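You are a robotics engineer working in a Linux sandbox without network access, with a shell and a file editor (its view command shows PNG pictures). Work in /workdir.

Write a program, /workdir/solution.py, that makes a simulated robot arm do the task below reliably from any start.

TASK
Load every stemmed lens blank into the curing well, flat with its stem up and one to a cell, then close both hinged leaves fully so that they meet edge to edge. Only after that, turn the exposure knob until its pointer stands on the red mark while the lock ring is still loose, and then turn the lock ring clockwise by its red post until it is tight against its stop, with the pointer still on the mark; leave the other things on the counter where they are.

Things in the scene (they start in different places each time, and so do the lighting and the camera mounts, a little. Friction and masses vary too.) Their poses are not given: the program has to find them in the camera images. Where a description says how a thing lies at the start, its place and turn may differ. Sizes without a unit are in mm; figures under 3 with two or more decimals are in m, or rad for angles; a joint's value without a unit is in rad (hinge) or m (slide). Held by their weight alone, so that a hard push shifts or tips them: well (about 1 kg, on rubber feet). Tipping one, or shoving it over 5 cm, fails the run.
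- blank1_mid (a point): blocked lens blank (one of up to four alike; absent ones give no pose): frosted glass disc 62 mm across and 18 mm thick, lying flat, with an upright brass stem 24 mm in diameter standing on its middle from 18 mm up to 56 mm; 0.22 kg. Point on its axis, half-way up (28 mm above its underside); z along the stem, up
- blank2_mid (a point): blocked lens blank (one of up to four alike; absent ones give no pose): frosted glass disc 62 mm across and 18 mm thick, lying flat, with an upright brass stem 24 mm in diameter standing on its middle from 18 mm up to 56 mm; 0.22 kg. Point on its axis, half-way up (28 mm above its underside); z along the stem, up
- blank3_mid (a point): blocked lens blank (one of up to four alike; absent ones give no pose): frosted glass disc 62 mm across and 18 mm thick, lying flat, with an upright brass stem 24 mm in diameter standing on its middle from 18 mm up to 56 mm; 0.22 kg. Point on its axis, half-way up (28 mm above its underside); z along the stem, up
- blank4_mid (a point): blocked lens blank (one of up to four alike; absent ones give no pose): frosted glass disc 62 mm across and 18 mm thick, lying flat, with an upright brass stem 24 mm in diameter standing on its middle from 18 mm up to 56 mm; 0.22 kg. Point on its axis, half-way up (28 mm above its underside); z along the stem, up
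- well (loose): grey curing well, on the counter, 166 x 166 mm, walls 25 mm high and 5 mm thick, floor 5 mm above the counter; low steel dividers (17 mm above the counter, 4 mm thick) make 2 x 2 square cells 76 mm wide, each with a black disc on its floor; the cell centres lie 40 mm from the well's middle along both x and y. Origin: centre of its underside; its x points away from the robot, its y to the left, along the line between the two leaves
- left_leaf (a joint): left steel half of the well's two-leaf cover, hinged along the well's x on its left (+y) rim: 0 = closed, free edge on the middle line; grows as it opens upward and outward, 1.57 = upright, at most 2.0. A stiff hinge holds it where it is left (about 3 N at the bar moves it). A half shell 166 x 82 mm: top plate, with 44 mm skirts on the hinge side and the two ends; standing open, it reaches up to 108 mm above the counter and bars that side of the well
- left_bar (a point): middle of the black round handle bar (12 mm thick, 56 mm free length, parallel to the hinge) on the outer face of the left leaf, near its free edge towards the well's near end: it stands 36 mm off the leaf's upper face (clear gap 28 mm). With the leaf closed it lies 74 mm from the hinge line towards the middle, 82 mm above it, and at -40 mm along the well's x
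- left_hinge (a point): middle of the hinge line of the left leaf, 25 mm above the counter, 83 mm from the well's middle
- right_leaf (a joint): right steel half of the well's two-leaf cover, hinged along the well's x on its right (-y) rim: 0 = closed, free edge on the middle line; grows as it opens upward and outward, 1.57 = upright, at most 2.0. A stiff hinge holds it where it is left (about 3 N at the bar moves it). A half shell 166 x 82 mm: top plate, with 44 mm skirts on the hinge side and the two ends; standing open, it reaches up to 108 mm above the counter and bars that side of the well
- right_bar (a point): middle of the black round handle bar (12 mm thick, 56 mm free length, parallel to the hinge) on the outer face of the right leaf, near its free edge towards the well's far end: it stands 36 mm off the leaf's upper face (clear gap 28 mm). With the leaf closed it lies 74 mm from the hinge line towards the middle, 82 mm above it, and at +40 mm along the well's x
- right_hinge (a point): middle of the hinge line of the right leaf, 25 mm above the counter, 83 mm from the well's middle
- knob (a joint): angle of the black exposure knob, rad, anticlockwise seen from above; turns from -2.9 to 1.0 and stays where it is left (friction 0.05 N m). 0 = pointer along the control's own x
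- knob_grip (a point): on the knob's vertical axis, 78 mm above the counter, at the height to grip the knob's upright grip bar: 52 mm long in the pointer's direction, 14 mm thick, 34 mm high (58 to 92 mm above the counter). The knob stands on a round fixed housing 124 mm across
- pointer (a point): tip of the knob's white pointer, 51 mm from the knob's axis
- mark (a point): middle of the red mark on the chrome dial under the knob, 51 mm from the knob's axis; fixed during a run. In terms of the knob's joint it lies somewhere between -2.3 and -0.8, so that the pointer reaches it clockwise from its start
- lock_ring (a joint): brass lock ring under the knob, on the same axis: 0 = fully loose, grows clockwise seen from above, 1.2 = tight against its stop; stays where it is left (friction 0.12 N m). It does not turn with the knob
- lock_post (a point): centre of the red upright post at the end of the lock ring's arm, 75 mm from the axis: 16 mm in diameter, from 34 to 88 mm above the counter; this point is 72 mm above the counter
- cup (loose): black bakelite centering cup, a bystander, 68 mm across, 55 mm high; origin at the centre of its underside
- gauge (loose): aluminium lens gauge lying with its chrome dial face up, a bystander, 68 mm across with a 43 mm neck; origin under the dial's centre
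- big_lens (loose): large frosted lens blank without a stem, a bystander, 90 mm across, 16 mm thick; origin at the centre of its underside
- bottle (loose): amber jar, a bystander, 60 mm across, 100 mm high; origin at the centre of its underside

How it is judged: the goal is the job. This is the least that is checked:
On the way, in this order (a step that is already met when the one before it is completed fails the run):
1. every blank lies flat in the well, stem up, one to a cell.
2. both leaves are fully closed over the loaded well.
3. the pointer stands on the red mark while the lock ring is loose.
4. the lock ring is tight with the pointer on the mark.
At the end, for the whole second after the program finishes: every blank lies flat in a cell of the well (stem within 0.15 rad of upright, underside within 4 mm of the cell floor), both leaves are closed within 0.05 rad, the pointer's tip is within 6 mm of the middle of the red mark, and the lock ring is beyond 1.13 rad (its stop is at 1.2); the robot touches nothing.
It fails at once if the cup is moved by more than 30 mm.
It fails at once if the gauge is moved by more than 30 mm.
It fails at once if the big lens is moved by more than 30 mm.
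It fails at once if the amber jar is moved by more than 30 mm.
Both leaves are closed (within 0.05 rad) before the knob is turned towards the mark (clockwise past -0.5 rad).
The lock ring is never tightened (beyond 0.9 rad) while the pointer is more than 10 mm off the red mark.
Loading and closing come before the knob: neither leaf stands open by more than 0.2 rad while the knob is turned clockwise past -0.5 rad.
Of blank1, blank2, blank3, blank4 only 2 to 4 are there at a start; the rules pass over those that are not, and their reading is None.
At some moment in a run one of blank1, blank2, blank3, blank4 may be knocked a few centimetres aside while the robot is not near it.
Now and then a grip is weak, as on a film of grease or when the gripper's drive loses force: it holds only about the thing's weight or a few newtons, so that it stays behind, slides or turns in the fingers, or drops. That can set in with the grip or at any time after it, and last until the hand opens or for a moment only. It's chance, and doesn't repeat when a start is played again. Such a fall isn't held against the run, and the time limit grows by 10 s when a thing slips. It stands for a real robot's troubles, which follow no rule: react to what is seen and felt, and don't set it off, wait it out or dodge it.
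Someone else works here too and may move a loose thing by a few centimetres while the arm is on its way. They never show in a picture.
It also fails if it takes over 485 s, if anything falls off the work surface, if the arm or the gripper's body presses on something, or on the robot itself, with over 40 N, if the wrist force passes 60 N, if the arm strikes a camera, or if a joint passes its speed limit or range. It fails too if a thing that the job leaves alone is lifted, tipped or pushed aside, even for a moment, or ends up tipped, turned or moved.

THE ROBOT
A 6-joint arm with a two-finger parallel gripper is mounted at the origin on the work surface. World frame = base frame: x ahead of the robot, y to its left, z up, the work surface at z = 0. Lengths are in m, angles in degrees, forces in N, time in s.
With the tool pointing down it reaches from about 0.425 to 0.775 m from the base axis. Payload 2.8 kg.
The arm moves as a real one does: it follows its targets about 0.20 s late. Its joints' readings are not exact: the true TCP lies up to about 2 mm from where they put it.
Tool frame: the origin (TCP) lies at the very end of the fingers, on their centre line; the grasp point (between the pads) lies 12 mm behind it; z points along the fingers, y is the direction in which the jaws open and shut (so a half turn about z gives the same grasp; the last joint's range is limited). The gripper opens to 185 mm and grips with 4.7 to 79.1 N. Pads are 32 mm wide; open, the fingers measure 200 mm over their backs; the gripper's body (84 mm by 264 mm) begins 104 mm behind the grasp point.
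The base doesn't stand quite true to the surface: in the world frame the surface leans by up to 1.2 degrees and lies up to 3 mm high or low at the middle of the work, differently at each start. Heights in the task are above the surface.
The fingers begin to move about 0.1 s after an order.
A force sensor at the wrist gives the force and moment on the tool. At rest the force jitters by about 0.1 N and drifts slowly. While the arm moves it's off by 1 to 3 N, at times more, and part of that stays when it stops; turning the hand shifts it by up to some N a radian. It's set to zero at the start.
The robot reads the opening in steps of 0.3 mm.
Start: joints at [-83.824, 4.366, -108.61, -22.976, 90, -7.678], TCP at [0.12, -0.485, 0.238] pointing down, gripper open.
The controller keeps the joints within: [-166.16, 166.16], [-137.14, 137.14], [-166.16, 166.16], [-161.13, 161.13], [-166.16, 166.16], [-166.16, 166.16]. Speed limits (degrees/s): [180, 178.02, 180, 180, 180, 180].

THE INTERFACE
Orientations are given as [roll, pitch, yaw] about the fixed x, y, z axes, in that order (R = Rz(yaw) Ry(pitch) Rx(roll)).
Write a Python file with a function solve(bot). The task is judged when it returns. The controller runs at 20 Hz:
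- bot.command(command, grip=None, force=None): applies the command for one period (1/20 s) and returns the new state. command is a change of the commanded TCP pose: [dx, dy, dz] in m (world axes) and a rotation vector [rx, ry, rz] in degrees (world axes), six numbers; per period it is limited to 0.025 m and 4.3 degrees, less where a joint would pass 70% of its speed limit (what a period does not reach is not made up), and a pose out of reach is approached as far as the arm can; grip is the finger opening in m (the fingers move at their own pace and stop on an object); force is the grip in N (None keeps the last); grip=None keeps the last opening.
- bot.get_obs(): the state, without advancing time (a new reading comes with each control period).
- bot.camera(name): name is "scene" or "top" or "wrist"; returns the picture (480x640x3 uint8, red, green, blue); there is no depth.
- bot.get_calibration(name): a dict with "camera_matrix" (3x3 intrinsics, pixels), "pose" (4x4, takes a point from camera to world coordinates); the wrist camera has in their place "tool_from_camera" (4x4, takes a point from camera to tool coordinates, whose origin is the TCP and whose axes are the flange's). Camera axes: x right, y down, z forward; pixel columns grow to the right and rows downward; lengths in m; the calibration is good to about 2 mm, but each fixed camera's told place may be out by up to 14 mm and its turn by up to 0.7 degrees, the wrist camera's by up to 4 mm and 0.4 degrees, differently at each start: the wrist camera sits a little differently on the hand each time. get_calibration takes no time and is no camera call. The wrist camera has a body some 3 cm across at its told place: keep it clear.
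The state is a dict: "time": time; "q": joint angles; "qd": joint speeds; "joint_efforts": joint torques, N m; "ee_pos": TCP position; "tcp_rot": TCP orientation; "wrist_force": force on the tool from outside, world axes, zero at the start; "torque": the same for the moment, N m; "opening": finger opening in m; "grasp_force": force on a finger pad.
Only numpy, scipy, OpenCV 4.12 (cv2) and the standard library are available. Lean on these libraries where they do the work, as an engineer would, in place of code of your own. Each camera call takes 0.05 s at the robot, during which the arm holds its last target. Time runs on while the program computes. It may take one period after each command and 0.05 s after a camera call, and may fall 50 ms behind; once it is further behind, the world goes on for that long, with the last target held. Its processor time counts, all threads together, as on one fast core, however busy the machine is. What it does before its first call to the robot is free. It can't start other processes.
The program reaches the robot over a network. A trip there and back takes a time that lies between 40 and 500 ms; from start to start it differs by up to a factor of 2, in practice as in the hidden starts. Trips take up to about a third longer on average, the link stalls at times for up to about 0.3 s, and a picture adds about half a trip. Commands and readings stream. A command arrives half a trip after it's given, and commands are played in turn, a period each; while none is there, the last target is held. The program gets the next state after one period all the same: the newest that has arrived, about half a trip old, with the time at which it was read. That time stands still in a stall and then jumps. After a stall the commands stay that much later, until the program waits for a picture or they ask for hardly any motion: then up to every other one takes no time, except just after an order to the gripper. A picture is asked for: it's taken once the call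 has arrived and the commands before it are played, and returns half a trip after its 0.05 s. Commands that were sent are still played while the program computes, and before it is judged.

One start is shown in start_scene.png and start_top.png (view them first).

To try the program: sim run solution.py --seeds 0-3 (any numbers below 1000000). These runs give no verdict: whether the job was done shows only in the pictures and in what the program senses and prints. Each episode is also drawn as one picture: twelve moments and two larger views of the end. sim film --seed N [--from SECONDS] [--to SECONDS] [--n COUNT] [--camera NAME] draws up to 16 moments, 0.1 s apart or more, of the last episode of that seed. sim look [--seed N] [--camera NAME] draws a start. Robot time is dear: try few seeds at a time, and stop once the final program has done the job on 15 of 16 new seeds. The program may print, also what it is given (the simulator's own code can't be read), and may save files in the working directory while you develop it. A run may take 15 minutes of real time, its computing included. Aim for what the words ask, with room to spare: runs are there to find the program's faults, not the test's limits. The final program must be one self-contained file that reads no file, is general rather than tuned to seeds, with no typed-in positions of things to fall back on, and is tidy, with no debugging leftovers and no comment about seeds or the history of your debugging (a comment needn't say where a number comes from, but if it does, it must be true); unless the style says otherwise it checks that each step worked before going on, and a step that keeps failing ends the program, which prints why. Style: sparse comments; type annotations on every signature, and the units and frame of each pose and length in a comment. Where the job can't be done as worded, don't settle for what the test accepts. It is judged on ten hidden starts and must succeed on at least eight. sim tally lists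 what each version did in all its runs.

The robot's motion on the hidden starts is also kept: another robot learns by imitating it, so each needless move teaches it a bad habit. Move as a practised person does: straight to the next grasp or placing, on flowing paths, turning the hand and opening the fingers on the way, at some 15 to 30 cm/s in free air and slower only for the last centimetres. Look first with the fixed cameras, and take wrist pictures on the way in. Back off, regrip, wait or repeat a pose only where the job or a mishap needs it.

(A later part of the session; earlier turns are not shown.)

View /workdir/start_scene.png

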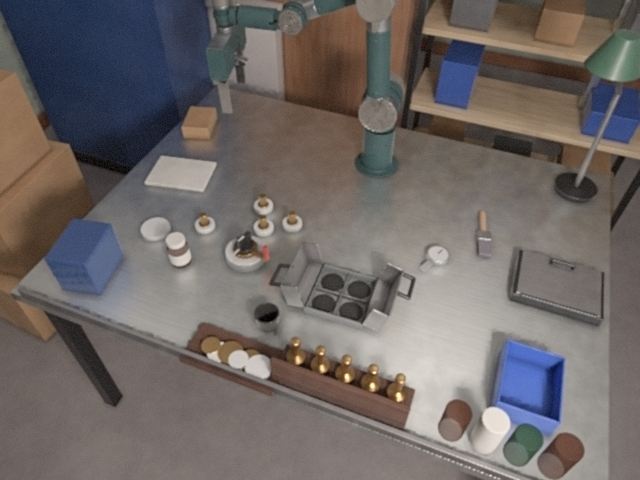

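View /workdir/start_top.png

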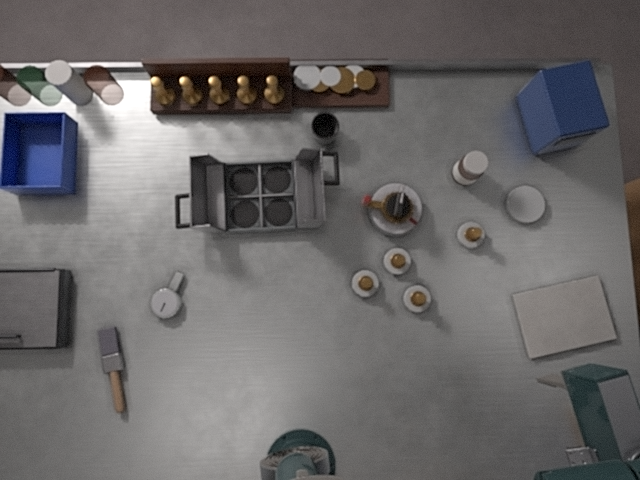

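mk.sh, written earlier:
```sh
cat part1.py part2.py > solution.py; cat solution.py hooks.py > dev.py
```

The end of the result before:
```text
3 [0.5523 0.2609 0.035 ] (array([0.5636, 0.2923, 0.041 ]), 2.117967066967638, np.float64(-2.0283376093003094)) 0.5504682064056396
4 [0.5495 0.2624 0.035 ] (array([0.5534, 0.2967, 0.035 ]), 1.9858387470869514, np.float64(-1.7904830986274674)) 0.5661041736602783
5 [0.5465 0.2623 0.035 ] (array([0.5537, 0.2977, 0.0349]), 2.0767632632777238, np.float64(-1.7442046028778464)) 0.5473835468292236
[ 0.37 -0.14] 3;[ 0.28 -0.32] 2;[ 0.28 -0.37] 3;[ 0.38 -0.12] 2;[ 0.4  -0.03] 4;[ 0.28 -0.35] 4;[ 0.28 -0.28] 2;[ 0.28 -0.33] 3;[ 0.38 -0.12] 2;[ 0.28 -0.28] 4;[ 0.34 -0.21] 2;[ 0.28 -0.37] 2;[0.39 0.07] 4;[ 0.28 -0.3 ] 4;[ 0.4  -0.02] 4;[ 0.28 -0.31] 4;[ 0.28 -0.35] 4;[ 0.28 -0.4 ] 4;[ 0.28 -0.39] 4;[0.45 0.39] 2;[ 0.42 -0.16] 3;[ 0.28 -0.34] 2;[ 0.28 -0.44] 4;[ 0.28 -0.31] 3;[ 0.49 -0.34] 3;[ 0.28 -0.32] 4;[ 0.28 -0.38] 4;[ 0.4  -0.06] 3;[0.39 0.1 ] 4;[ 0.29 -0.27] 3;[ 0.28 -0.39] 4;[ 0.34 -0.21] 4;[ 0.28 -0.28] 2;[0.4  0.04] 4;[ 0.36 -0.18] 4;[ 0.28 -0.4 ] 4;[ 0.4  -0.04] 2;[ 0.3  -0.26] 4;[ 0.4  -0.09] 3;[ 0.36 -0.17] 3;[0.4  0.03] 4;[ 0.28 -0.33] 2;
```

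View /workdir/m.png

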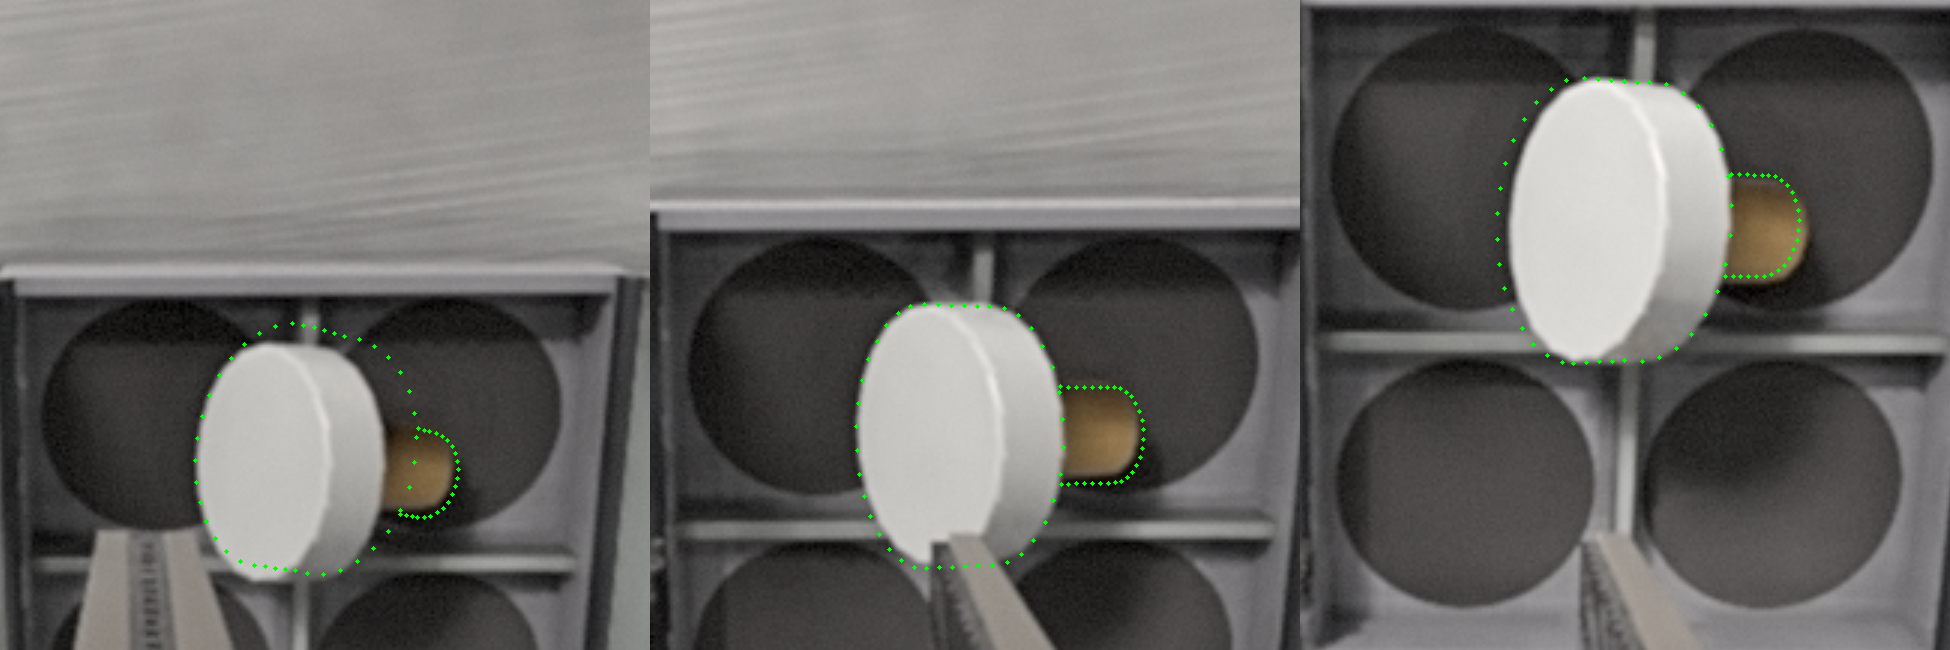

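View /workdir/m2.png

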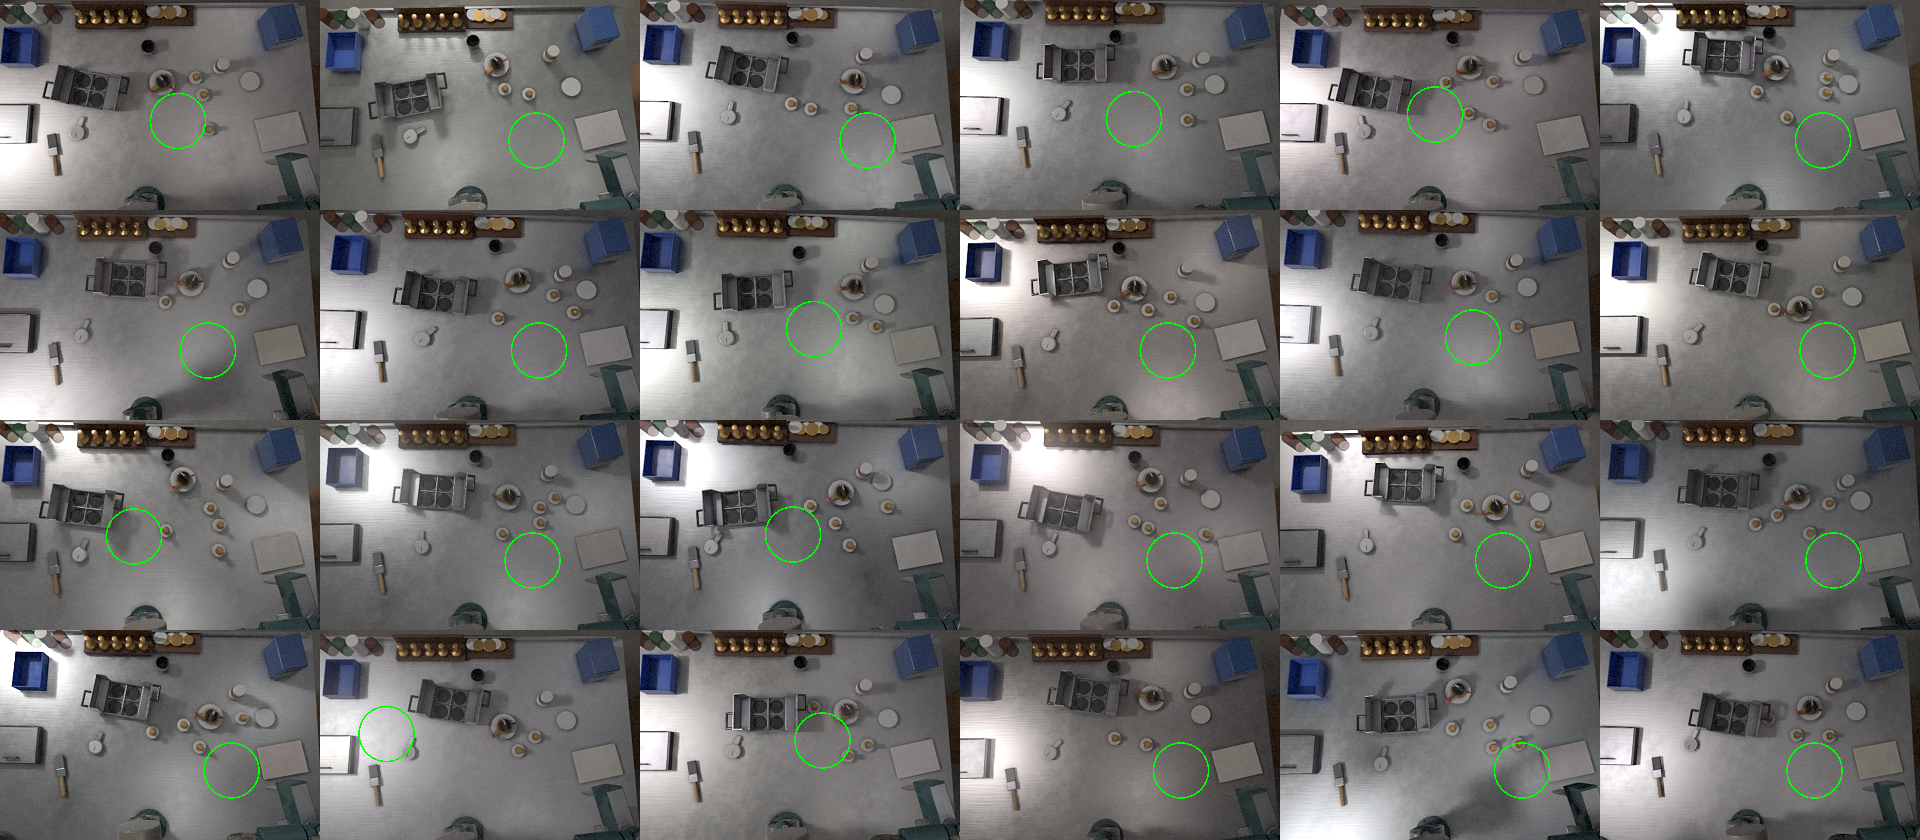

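```bash
cd /workdir; python3 - <<'E'
from ed import F
f=F('part1.py')
f.rep("axis=2) > 0.7","axis=2) > 0.58")
f.rep('''    return view.fit(model, guess, (0.01, 0.01, doubt, tilt_doubt, tilt_doubt))
''','''    return view.fit(model, guess, (0.01, 0.01, doubt, tilt_doubt, tilt_doubt), (8, 5, 3, 2) if tilt else (6, 3, 2))
''')
f.rep("0.032 * UP, STEM_H * UP, STEM_R, eye, BRASS, 1, 10)","0.032 * UP, STEM_H * UP, STEM_R, eye, BRASS, 1, 5)")
f.rep("rim(STEM_H, STEM_R, eye[2] > STEM_H, BRASS, 1)])","rim(STEM_H, STEM_R, eye[2] > STEM_H, BRASS, 1)[::2]])")
f.save()
f=F('part2.py')
f.between("        fit = fit_blank(view, spot, height, self","    def nearest_blank",'''        upright = fit_blank(view, spot, height, self.counter.doubt(spot))
        if upright.support > 0.6:
            return blank_pose(upright.values)
        leans = [*product([0.1, 0.3], np.arange(0, 6.2, 1.05)), *product([1.65, 1.95, 2.25], np.arange(0, 6.2, 0.3))]
        tilted = max((fit_blank(view, spot, height + 0.003, 0.004, *lean, 0.2) for lean in leans),
                     key=attrgetter("support"))
        if tilted.support > max(0.6, upright.support + 0.12):
            return blank_pose(tilted.values)
        return blank_pose(upright.values) if upright.support > 0.45 else None

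''')
f.save()
f=F('show.py');f.rep("    for k,f in enumerate(fs):","    bl=[f for f in fs if f[1]=='fit_blank']\n    if len(bl)>12 and n=='wrist': fs=[f for f in fs if f[1]!='fit_blank']+bl[:1]+sorted(bl[1:],key=lambda f:f[3])[-1:]\n    for k,f in enumerate(fs):");f.save()
E
sh mk.sh; python3 t11.py;  cp dev.py dev2.py; cat >> dev2.py <<'E'
PLAN={('blank',0):(lambda p:p[1]>-.13,4,.026)}
def MISCHIEF(j):
    old=j.set_down
    def sd(*a):
        old(*a); j.look_at_leaf(RIGHT); raise Failure('test over')
    j.set_down=sd
E
sim run dev2.py --seeds 12 | tee last.txt; cp m.png m3.png; cp m2.png m4.png; python3 show.py $(grep -o 'data/r_.*pkl' last.txt)
```

View /workdir/m.png

View /workdir/m4.png

```text
3 [0.5523 0.2609 0.035 ] (array([0.5587, 0.2961, 0.0347]), 1.9903779519917895, np.float64(-1.8771126275447227)) 1.2314541339874268
4 [0.5495 0.2624 0.035 ] (array([0.5533, 0.2965, 0.0339]), 1.983116232404335, np.float64(-1.7942643004558692)) 0.6952025890350342
5 [0.5465 0.2623 0.035 ] (array([0.5532, 0.2965, 0.0342]), 1.99126466518463, np.float64(-1.8049525361166154)) 0.709078311920166
[ 0.38 -0.14] 3;[ 0.28 -0.34] 2;[ 0.28 -0.37] 3;[ 0.38 -0.12] 2;[ 0.43 -0.05] 4;[0.39 0.1 ] 4;[ 0.28 -0.28] 2;[ 0.28 -0.34] 3;[ 0.38 -0.13] 2;[ 0.28 -0.28] 4;[ 0.34 -0.21] 2;[ 0.28 -0.37] 2;[0.4  0.07] 4;[ 0.28 -0.32] 4;[ 0.39 -0.1 ] 4;[ 0.28 -0.32] 4;[ 0.28 -0.37] 4;[ 0.28 -0.4 ] 4;[ 0.28 -0.4 ] 4;[0.39 0.08] 2;[0.43 0.4 ] 3;[ 0.28 -0.34] 2;[ 0.28 -0.38] 4;[ 0.28 -0.31] 3;[ 0.33 -0.23] 3;[ 0.28 -0.35] 4;[ 0.28 -0.38] 4;[ 0.39 -0.07] 3;[0.39 0.1 ] 4;[ 0.29 -0.27] 3;[ 0.28 -0.4 ] 4;[ 0.33 -0.22] 4;[ 0.28 -0.28] 2;[0.4  0.04] 4;[ 0.36 -0.18] 4;[ 0.28 -0.41] 4;[ 0.39 -0.07] 2;[ 0.3  -0.26] 4;[ 0.37 -0.14] 3;[ 0.36 -0.17] 3;[0.4  0.03] 4;[ 0.28 -0.32] 2;seed 12: ran (50.69 s, 2.34 s of it while the program computed)
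  peaks (forces smoothed over 0.04 s; joint_speed as a share of its limit): {'wrist_N': 7.81, 'joint_speed': 0.49}; upsets: ['blank2 knocked at 37.4 s']
  printed:
    inject blank 0
    a blank slipped out of the fingers
    a blank lies on its side
    a blank lies on its side
    a blank slipped out of the fingers
    stopped: test over
    data/r_49834.pkl
seed 12 drawn, picture: /workdir/pics/film_21_12.png
1 run
#0 wrist __init__ t=0.53 [ 0.1197 -0.4853  0.2381] yaw -76.1 open 0.1847 qd 0.2 [-0.1  0.  -0.1]
       calibrate_wrist [ 0.0009 -0.0001 -0.0036 -0.0011] 1.00
#1 top __init__ t=1.30 [ 0.1197 -0.4853  0.2382] yaw -76.1 open 0.1847 qd 0.2 [-0.2  0.2  0. ]
#2 wrist hover t=4.58 [ 0.3068 -0.3238  0.136 ] yaw -7.0 open 0.0440 qd 0.2 [ 0.7 -0.8  0. ]
       fit_blank [ 0.3266 -0.3383 -0.0014 -0.0002 -0.0029] 0.66
#3 wrist load_blank t=10.82 [0.5704 0.3334 0.1651] yaw -7.0 open 0.0003 qd 0.3 [ 0.7 -0.9  0.3]
#4 wrist hover t=12.52 [0.5507 0.336  0.1355] yaw -6.9 open 0.0440 qd 0.2 [ 0.7 -0.8  0.1]
       fitted [ 0.5221  0.2907 -0.0043 -0.1157  1.7634  1.7709 -0.0026 -0.0109] 0.75
       fitted [ 0.5221  0.2907 -0.0045 -0.1139  1.7652  1.8077 -0.0075 -0.015 ] 0.77
       fit_blank [ 0.5613  0.304   0.036   1.8429 -0.7523] 0.86
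#5 wrist hover t=23.18 [0.3802 0.0723 0.1319] yaw -6.5 open 0.0440 qd 0.2 [ 0.6 -0.8  0.2]
       fit_blank [0.3963 0.0788 0.0274 1.9649 0.4286] 0.77
#6 wrist hover t=34.05 [0.3803 0.0686 0.1316] yaw -6.5 open 0.0440 qd 0.4 [ 0.7 -0.8  0.5]
       fit_blank [ 0.4018  0.0775 -0.0031  0.0007 -0.0008] 0.75
#7 wrist hover t=39.31 [0.382  0.081  0.1322] yaw -6.5 open 0.0440 qd 0.2 [ 0.8 -0.8  0.5]
       fit_blank [ 0.487   0.0938 -0.0026 -0.0001 -0.0001] 0.83
#8 wrist load_blank t=44.27 [0.5662 0.3255 0.1612] yaw -6.5 open 0.0237 qd 0.1 [ 0.6 -0.9 -2.6]
       held_blank [-0.0011 -0.0172] 0.79
       fitted [ 0.5268  0.2947 -0.0039 -0.0835  1.7679  1.9837 -0.0059 -0.0142] 0.86
       fitted [ 0.5269  0.2947 -0.0039 -0.0831  1.7674  1.9877 -0.0086 -0.0171] 0.85
#9 wrist hover t=48.92 [0.5178 0.1854 0.1317] yaw -4.8 open 0.0440 qd 0.1 [ 0.8 -0.7  0.4]
       fitted [ 0.5271  0.2937 -0.0035 -0.0879  1.7146  1.9607 -0.0055 -0.003 ] 0.79
       fitted [ 0.5271  0.2937 -0.0033 -0.088   1.7093  1.9592 -0.0055 -0.0032] 0.79
       fitted [ 0.5272  0.2937 -0.0033 -0.0888  1.7077  2.0155 -0.0054 -0.0032] 0.81
```

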